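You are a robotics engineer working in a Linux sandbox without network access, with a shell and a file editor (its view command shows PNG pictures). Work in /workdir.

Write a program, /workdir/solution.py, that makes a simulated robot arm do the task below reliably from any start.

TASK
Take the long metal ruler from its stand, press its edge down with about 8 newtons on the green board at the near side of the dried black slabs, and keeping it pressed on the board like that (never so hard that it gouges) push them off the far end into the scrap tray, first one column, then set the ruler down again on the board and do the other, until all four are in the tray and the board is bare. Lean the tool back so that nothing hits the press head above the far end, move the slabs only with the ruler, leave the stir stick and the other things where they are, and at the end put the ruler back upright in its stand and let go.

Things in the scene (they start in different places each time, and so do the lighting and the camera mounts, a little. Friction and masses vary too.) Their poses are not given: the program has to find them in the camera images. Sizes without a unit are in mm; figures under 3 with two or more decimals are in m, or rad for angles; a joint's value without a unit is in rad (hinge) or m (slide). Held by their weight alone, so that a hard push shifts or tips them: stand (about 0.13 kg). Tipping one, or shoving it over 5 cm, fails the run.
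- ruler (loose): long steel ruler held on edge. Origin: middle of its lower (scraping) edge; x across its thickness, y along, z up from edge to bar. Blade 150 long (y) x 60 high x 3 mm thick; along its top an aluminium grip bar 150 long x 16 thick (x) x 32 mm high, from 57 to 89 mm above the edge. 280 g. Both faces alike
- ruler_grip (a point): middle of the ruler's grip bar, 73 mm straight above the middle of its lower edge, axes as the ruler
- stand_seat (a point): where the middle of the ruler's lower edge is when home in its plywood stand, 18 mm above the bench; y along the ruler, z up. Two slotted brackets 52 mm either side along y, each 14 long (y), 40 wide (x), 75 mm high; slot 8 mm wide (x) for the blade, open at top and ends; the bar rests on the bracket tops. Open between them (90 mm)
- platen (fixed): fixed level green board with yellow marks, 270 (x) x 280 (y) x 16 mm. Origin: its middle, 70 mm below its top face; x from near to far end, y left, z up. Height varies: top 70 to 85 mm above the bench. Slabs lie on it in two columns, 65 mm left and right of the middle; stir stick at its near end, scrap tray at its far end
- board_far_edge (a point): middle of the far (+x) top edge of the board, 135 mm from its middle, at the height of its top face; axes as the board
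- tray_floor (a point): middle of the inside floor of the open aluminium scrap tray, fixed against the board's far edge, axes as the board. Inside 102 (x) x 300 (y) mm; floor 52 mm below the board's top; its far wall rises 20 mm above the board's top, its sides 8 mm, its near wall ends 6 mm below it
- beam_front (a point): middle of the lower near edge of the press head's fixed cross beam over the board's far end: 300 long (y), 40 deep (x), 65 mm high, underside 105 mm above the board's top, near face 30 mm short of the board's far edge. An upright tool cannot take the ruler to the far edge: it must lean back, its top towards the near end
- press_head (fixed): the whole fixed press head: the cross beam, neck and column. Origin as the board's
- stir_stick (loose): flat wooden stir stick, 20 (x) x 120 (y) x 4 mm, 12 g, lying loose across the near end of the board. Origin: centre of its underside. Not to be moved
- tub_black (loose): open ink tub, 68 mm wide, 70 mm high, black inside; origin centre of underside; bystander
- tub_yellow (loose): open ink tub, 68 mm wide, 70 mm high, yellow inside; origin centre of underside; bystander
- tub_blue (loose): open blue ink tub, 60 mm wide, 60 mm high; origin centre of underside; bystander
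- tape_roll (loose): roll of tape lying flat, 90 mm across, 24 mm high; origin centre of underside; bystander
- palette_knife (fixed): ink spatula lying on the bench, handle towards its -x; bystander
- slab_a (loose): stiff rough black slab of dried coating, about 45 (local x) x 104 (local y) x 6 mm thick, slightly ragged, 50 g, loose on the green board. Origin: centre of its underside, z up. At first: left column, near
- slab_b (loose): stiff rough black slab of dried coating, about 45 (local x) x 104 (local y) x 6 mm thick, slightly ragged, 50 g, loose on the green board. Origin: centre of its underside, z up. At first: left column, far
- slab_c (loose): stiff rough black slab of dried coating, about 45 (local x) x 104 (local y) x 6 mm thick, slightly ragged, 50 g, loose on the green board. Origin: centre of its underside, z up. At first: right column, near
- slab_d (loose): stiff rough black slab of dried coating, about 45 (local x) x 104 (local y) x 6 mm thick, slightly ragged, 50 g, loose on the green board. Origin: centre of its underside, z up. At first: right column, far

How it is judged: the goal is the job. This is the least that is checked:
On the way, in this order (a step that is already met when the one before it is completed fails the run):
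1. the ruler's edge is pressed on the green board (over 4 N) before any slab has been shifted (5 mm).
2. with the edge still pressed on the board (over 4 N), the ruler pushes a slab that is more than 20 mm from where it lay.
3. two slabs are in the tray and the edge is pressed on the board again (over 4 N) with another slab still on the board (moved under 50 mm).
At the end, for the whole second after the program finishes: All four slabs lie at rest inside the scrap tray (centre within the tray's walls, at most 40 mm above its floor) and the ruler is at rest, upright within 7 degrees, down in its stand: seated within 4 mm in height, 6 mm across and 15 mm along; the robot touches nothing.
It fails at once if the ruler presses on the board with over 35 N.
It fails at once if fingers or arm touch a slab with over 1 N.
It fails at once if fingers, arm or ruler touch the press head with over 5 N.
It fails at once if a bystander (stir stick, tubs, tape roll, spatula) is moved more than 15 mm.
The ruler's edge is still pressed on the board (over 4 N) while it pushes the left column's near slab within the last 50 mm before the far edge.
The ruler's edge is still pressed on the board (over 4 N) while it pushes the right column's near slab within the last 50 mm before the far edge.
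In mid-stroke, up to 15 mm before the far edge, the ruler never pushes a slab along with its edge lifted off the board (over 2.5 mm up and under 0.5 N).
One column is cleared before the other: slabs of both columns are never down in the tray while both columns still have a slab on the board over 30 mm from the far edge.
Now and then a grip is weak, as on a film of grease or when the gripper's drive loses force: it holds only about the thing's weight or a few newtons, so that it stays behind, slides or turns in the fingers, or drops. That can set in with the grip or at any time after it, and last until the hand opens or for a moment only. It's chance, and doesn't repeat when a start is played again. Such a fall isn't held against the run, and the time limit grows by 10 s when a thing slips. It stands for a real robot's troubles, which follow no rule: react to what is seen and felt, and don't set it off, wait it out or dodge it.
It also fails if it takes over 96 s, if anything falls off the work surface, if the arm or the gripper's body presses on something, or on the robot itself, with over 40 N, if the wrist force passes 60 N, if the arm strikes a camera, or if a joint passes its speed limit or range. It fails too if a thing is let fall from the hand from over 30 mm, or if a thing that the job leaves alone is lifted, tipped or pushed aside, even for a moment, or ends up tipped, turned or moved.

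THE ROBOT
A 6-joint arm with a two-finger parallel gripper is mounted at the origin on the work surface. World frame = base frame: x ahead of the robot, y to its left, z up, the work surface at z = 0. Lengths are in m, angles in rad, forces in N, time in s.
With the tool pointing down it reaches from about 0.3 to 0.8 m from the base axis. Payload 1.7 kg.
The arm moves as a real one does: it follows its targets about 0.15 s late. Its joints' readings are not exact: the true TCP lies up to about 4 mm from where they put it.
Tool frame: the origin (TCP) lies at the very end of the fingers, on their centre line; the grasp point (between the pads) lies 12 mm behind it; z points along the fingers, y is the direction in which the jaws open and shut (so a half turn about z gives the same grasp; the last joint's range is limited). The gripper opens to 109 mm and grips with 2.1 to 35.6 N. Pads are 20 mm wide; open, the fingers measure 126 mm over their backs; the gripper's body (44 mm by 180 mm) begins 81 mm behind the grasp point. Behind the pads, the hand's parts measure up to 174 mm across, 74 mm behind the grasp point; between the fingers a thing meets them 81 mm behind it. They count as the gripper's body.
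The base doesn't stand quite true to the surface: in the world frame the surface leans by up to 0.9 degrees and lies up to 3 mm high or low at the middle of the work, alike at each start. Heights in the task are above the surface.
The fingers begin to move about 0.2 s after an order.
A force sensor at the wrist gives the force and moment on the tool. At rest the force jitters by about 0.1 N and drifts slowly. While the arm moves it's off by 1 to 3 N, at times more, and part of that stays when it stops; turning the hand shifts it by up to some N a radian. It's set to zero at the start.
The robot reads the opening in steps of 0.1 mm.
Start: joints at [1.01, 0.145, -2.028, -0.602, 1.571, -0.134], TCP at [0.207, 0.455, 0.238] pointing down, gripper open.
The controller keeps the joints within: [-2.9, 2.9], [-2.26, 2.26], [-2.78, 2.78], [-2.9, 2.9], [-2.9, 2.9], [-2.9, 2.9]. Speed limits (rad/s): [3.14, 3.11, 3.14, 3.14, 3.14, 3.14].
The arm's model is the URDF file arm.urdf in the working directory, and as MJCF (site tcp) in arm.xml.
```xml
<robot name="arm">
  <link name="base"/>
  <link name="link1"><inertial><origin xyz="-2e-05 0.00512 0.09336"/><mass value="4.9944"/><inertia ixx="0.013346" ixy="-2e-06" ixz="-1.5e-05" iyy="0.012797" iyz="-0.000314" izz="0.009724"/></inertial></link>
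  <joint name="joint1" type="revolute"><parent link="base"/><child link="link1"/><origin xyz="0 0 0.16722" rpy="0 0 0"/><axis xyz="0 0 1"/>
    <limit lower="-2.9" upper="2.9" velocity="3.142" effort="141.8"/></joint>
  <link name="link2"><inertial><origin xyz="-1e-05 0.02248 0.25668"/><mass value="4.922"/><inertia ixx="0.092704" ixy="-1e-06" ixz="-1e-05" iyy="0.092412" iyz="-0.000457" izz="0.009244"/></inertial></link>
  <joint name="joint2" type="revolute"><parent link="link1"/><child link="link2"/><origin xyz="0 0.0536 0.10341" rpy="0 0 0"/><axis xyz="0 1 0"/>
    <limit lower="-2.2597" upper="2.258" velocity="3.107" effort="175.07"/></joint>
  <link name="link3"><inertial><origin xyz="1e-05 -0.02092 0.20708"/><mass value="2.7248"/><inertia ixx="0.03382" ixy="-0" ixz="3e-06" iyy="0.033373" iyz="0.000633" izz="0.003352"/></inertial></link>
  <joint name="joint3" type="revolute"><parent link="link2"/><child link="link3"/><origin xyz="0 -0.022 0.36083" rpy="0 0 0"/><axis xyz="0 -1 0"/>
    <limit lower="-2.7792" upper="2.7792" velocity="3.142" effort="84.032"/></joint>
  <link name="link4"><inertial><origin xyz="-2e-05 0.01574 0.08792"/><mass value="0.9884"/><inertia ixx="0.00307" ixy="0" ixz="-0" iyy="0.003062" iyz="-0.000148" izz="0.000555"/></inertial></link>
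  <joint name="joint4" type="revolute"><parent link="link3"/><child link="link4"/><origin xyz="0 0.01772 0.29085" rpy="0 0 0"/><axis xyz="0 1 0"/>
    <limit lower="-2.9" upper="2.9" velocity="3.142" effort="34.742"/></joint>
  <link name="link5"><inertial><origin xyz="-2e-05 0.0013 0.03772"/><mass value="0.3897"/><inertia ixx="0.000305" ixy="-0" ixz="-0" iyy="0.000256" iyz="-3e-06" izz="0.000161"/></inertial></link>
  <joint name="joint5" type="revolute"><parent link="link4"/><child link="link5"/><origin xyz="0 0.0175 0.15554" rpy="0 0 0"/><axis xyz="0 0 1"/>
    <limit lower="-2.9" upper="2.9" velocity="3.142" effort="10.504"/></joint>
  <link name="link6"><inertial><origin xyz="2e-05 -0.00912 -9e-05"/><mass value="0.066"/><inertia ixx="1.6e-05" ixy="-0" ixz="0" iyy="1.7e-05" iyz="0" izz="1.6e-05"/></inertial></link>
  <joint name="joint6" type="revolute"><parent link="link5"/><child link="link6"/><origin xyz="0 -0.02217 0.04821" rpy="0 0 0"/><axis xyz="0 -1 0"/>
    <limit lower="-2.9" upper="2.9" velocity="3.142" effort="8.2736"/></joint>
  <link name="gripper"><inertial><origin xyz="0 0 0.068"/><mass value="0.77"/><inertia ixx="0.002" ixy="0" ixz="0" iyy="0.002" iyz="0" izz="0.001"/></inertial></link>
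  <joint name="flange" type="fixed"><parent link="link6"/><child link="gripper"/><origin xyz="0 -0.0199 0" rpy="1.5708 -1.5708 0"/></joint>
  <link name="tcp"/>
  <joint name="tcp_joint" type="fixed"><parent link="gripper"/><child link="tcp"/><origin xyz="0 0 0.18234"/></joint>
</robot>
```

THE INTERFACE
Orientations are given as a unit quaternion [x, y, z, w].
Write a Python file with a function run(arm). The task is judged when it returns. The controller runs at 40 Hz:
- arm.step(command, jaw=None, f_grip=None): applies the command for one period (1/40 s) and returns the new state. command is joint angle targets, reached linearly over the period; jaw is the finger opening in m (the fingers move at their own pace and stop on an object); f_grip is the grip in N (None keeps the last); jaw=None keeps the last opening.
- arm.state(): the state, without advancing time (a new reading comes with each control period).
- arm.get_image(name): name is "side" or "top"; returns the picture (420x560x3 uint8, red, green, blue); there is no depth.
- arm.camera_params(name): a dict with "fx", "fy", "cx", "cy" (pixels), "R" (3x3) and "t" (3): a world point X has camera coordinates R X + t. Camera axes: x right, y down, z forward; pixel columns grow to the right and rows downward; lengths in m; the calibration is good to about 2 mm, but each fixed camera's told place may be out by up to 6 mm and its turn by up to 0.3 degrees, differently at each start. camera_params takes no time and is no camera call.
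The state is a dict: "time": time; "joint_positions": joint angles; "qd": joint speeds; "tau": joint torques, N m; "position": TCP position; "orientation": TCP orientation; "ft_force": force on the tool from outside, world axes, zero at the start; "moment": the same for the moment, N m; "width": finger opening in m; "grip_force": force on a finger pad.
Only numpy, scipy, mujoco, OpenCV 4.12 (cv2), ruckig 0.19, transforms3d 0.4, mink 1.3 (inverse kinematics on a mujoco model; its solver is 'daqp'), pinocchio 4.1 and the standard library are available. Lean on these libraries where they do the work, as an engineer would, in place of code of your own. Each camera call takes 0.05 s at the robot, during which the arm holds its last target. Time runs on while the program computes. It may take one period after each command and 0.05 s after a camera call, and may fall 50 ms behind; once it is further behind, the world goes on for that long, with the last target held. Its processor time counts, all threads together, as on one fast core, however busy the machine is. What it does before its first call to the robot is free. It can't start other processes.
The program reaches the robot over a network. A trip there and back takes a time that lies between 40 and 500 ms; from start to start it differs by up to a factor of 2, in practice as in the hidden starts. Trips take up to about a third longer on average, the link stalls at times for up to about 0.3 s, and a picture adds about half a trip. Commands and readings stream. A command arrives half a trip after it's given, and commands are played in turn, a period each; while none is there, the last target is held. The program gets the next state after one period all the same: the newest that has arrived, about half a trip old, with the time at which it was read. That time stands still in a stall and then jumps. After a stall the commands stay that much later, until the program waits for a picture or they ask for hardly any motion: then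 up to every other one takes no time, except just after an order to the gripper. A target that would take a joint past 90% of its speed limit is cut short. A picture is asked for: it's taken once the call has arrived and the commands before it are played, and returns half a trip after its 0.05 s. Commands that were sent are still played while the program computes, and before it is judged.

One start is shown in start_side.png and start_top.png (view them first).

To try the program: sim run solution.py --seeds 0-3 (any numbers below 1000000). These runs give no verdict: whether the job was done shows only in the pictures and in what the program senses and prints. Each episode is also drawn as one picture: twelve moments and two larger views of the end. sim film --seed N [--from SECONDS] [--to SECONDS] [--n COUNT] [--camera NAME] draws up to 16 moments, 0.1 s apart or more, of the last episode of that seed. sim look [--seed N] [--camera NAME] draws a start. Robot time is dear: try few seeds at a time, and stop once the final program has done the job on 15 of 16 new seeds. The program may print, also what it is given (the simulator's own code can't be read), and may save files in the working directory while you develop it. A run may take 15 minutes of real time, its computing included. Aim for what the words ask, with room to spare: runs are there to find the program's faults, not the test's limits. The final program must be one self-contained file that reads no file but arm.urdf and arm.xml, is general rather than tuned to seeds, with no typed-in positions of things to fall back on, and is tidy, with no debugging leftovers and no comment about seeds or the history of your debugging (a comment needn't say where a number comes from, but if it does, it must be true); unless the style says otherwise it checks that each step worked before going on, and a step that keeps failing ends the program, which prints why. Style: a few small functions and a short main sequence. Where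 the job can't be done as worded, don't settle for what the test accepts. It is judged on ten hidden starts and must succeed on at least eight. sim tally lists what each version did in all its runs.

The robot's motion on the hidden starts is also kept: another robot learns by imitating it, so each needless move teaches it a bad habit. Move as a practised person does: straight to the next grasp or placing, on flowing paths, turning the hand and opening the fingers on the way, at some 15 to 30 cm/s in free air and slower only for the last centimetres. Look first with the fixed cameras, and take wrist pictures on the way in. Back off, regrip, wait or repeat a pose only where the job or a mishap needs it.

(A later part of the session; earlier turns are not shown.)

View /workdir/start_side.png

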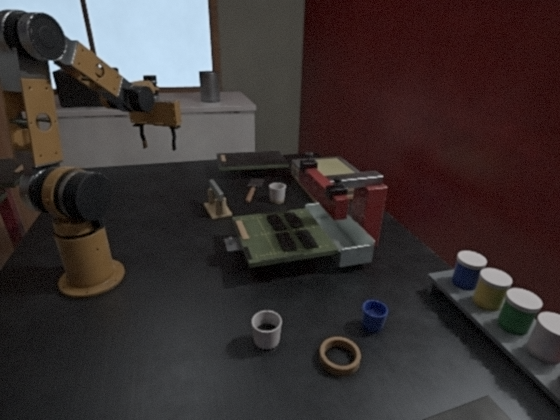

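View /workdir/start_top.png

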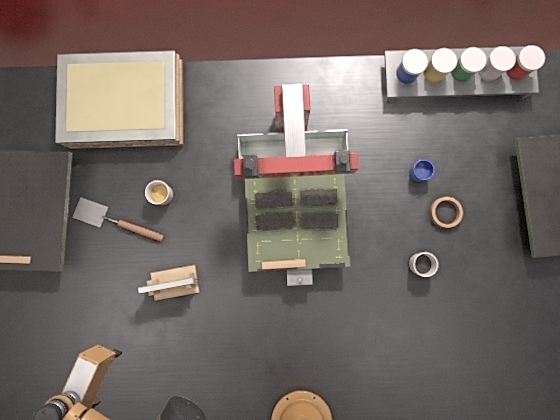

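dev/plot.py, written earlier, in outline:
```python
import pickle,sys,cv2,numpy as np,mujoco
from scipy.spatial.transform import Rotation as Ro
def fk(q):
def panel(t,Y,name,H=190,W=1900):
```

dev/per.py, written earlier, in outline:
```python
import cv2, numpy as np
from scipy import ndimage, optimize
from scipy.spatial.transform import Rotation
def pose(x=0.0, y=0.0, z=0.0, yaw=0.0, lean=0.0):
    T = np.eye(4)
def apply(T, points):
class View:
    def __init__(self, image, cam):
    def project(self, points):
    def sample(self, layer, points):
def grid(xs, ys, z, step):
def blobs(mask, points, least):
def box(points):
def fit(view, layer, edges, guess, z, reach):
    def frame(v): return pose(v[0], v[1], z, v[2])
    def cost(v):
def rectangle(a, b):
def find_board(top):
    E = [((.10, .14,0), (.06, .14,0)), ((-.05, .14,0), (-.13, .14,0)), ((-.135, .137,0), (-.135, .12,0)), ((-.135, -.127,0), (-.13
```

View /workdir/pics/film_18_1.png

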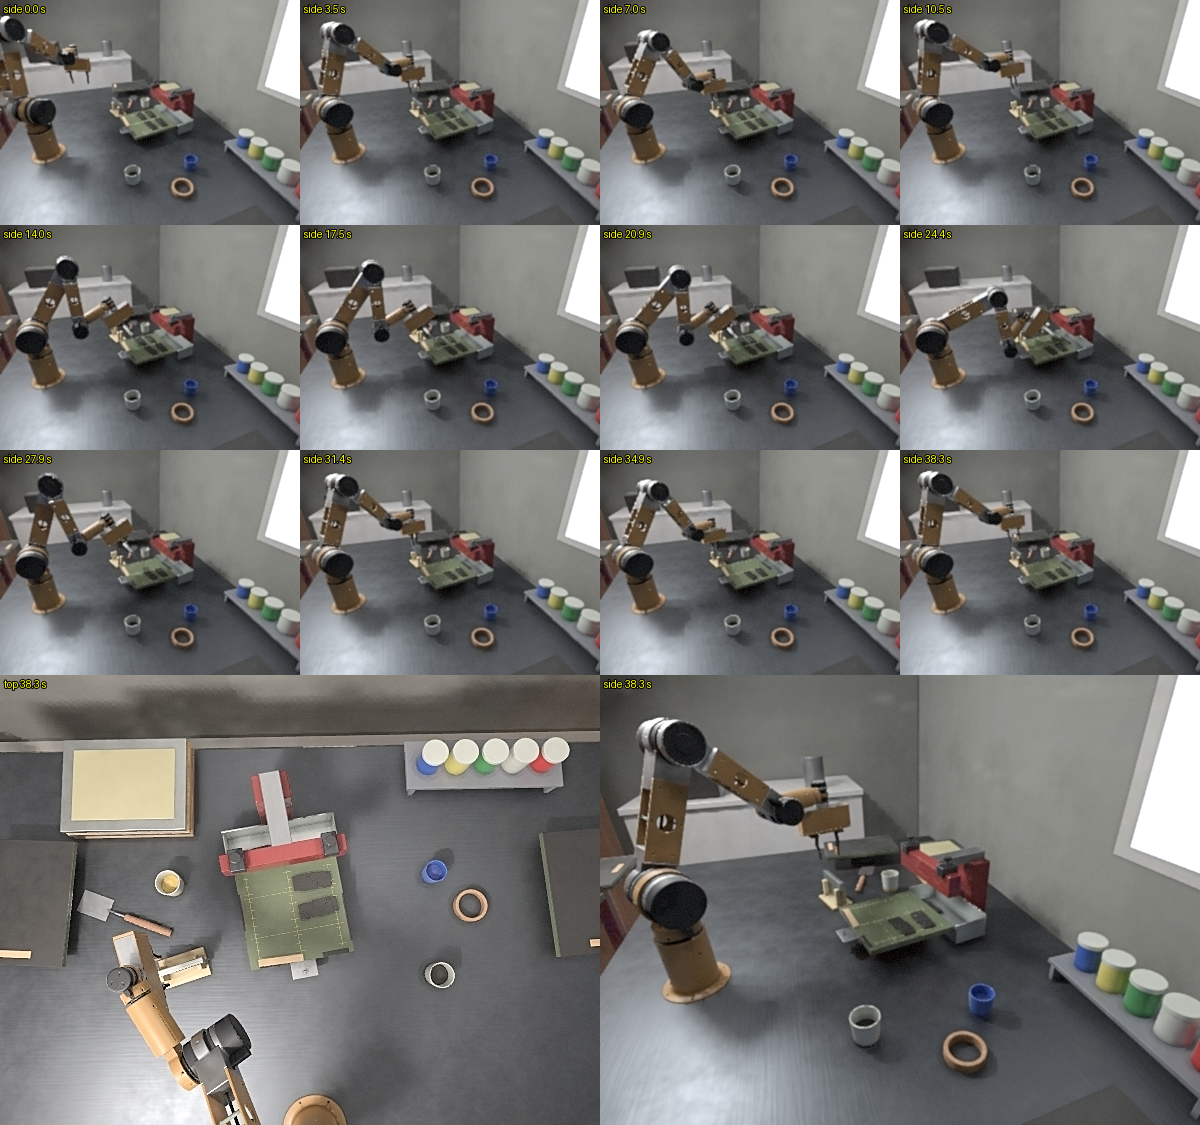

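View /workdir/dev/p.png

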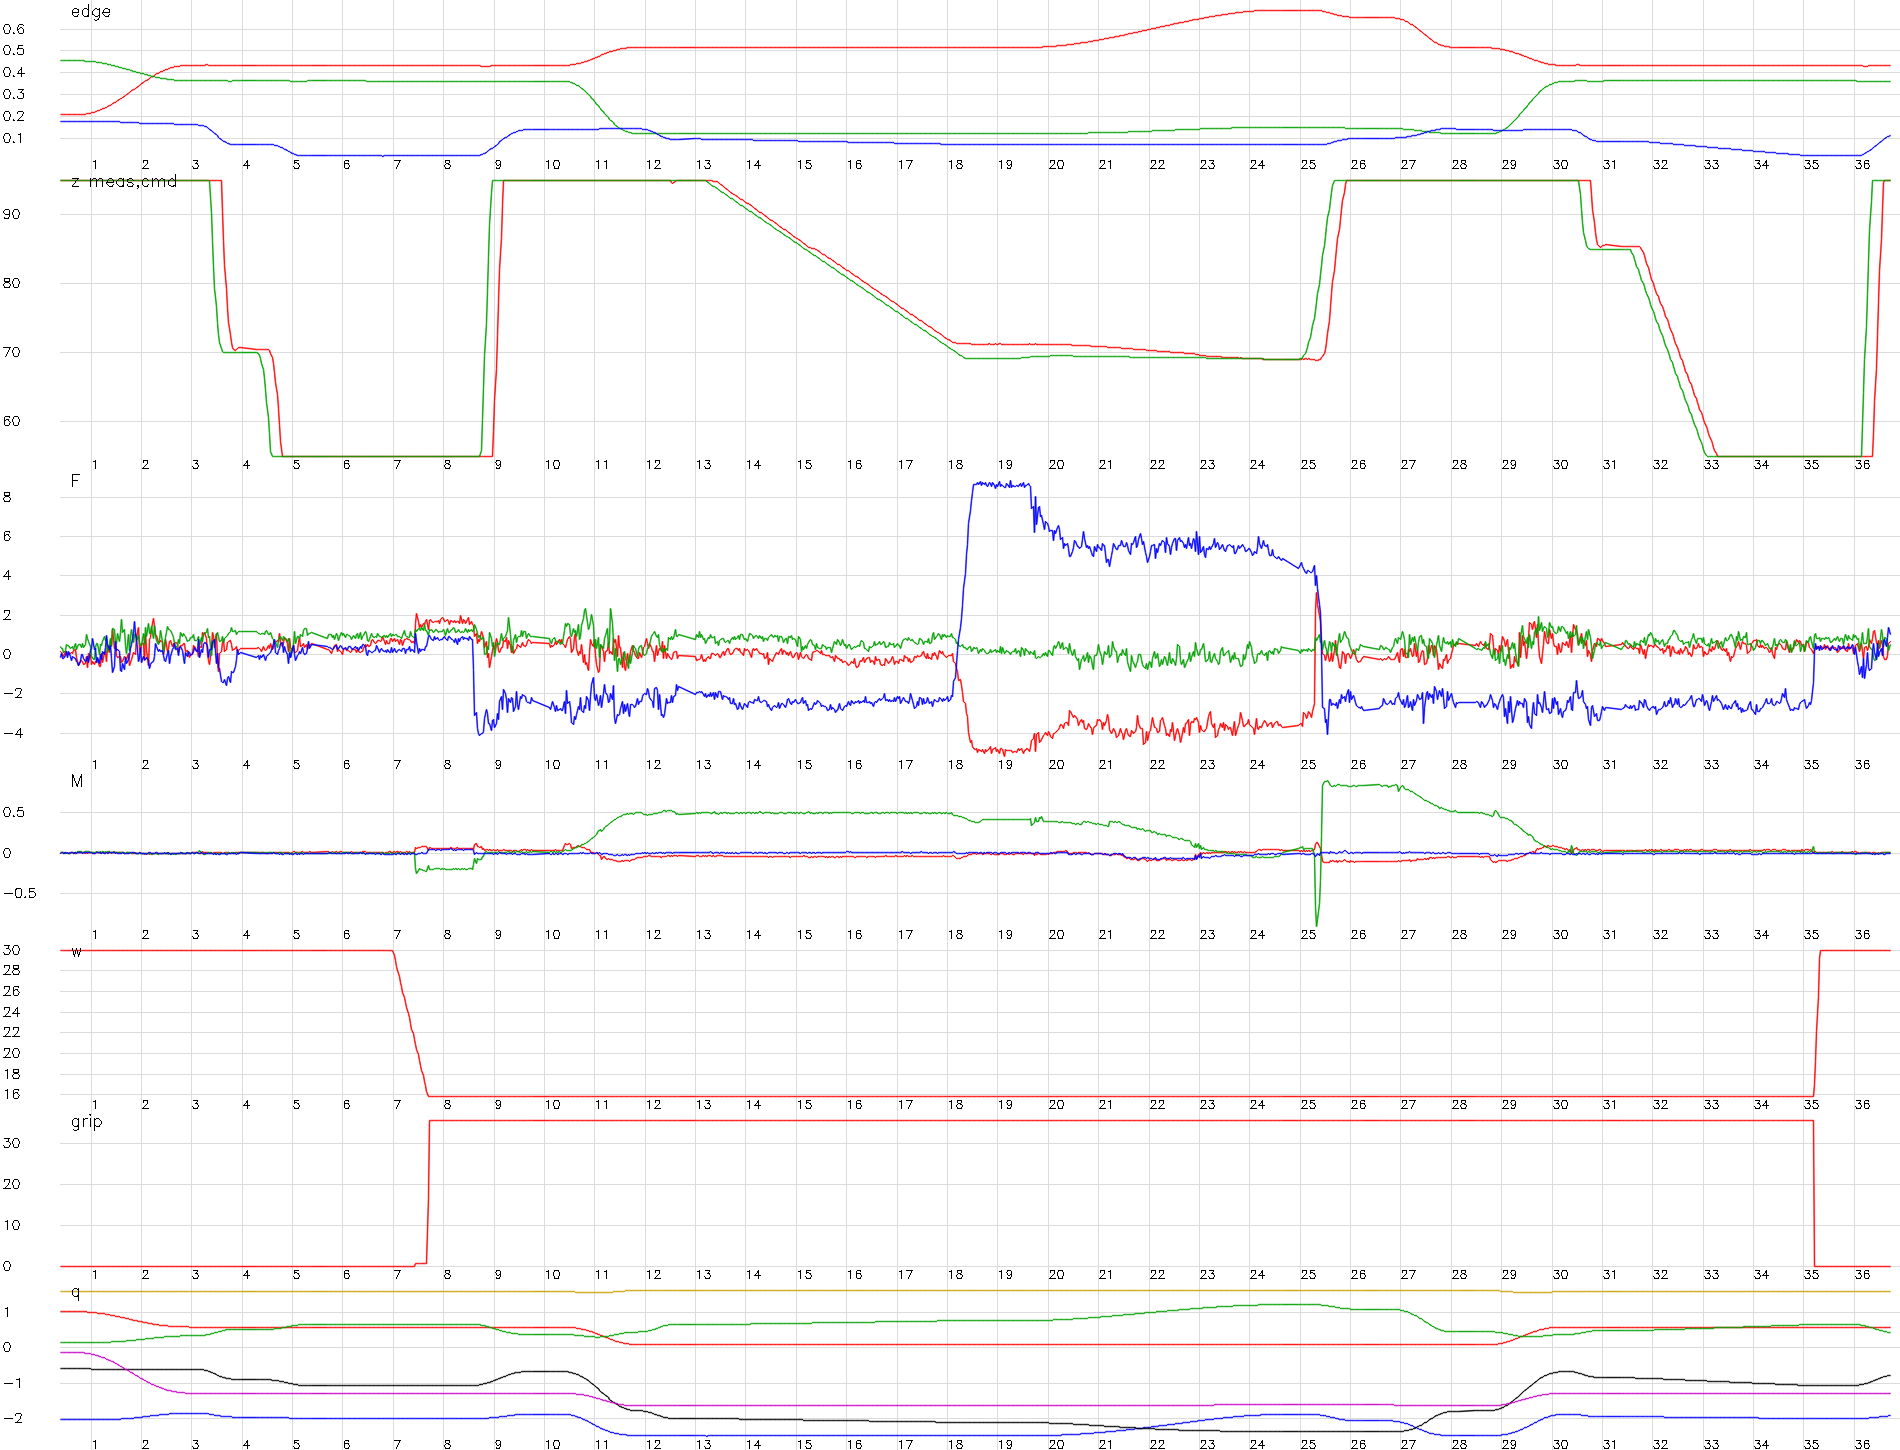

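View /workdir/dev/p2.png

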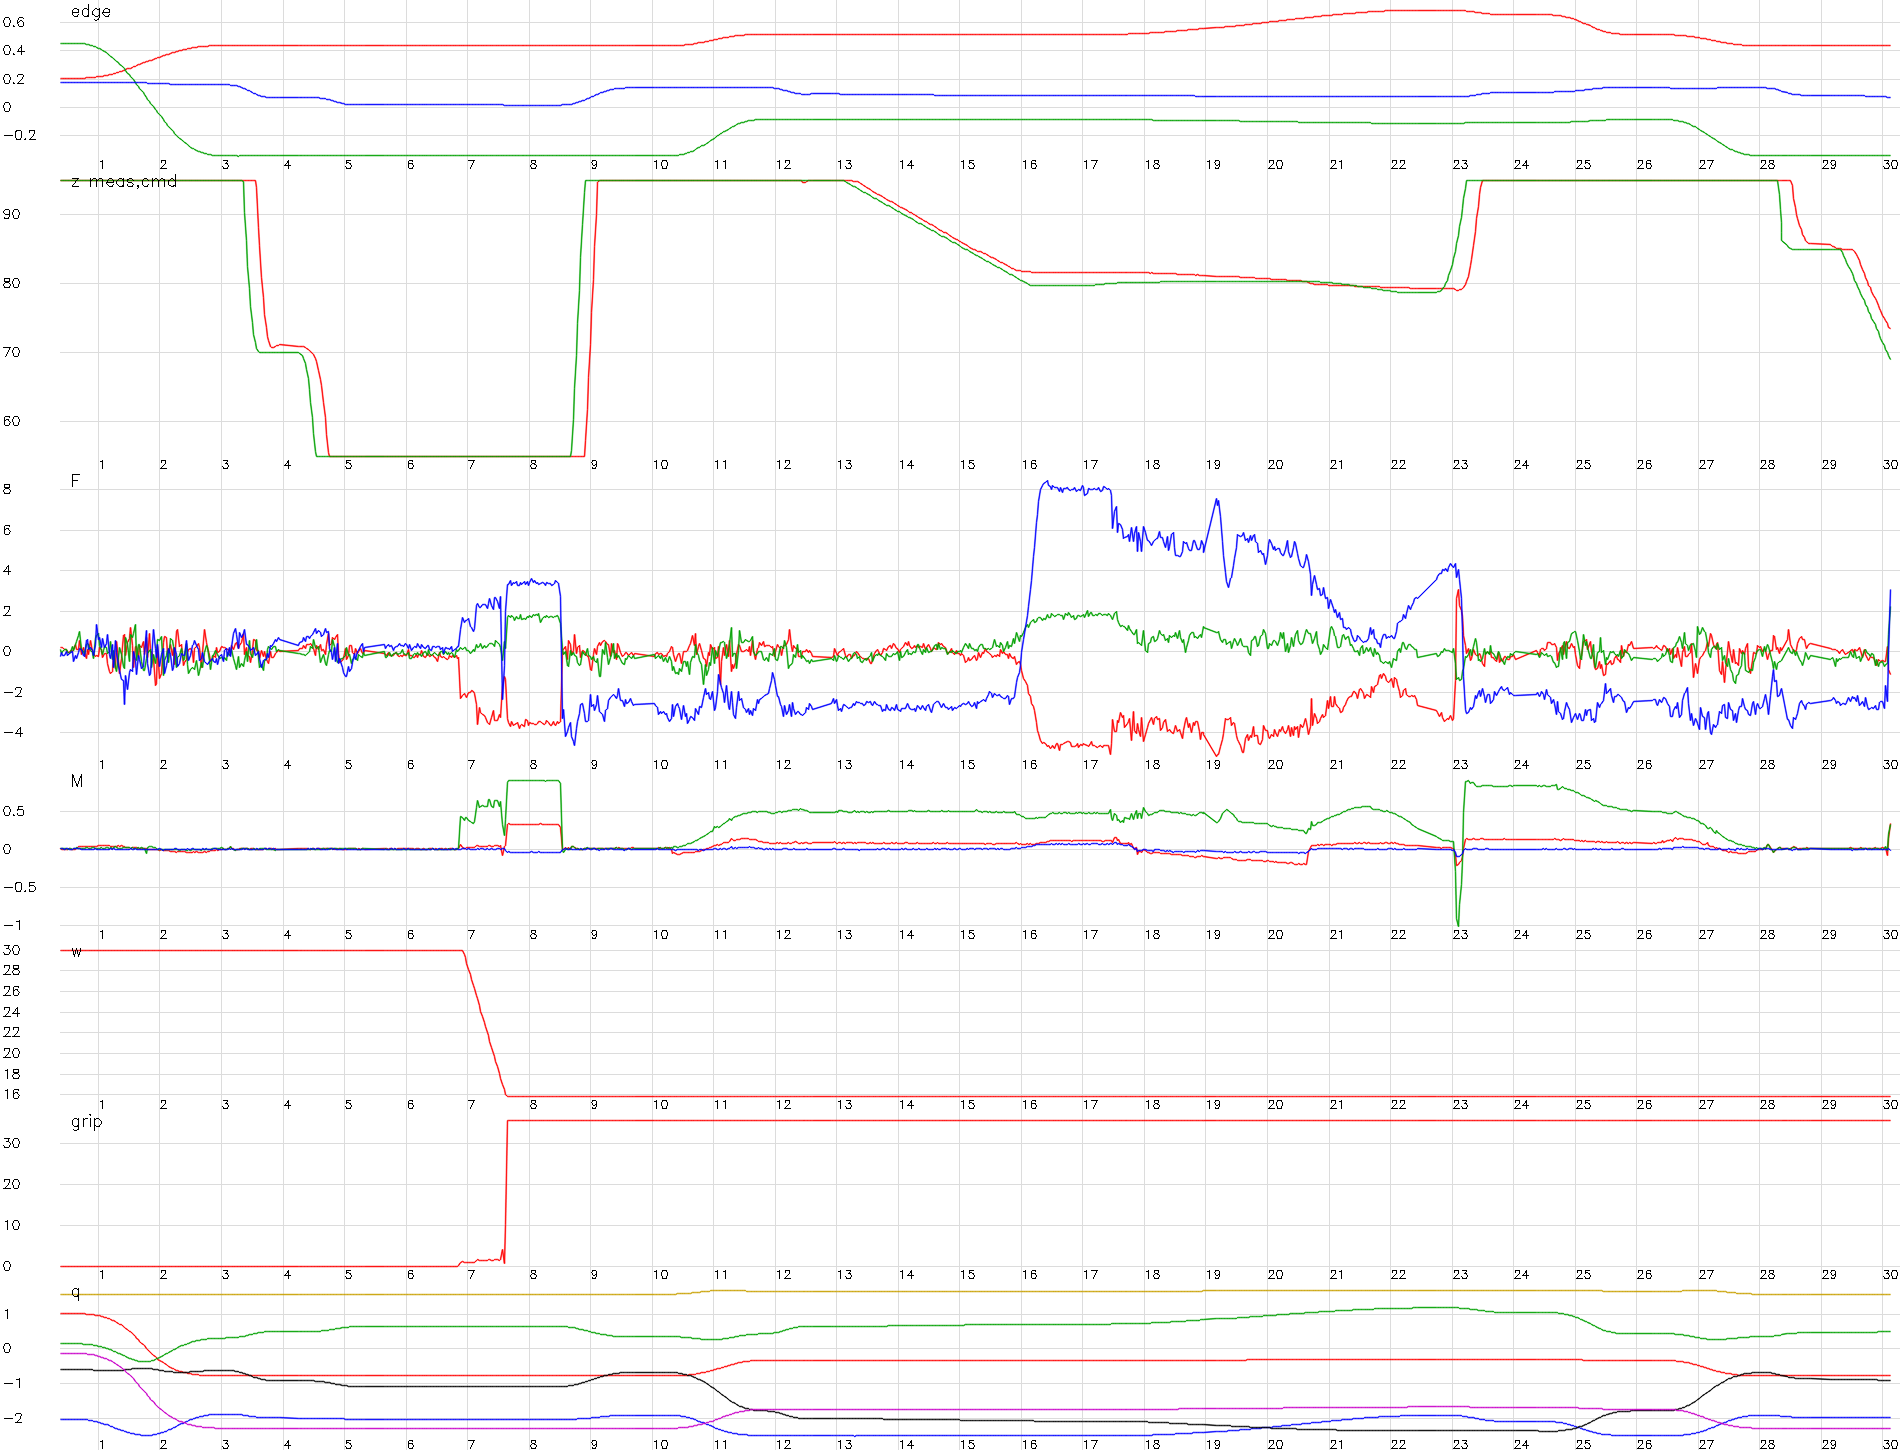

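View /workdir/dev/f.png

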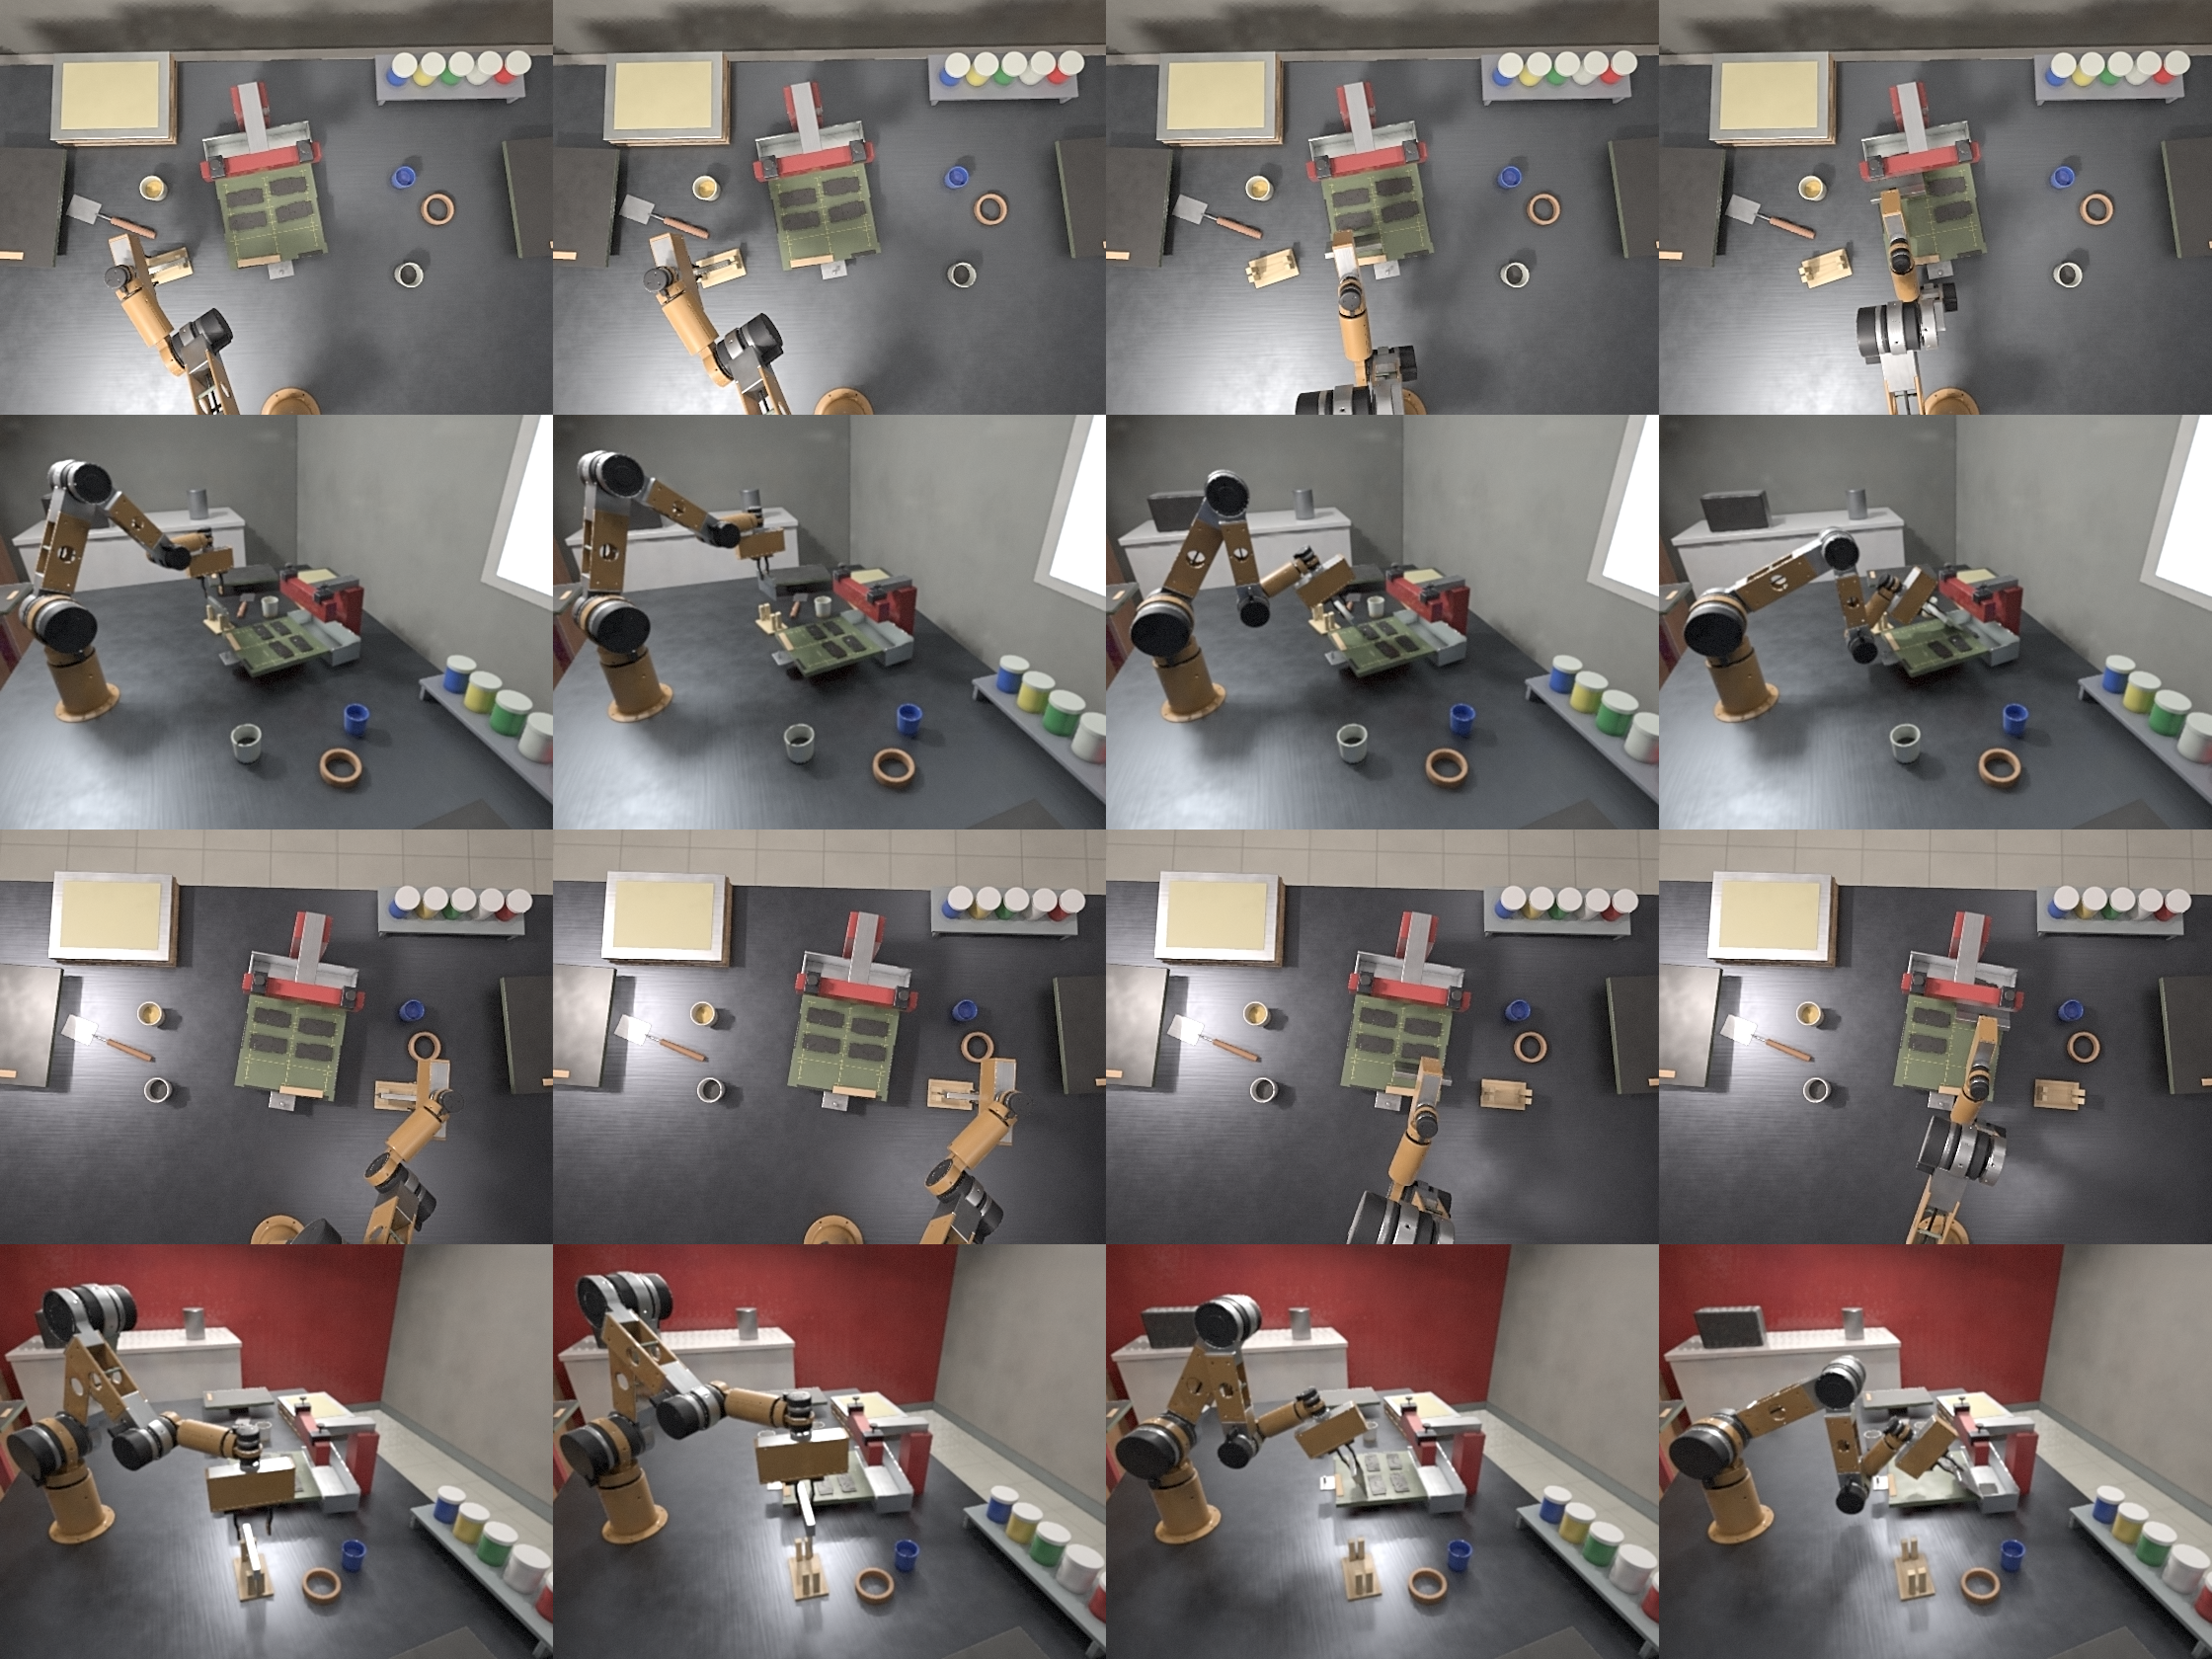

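```bash
cd /workdir/dev; cat > h.py <<'E'
from plot import *
from per import *
o=[]
for f in('log_216743572294.pkl','log_216741032369.pkl'):
    A,I=load(f)
    for ks in((2,3,4,0),(6,8,10,11)):
      row=[]
      for k in ks:
        n,im,cam,st,_=I[k];V=View(im,cam);T=fk(st['joint_positions'])
        c=V.project(apply(T,[0,0,-.06]))[::-1];K=4.;M=np.array([[K,0,270-K*c[0]],[0,K,270-K*c[1]]])
        z=cv2.warpAffine(im[...,::-1].copy(),M,(540,540),flags=cv2.INTER_CUBIC)
        P=[[x,y,h] for x in(-.022,.022) for y in(-.09,.09) for h in(-.093,-.16)]+[[x,0,h] for x in(-.075,.075) for h in(.061,-.028)]+[[0,0,0],[0,0,-.25]]
        for p in P:
            u=V.project(apply(T,p))[::-1]*K+M[:,2];cv2.circle(z,tuple(np.round(u).astype(int)),2,(0,255,0) if p[2]==-.16 else (0,0,255),-1)
        row.append(z)
      o.append(np.hstack(row))
cv2.imwrite('f.png',np.vstack(o))
E
python h.py
```

View /workdir/dev/f.png

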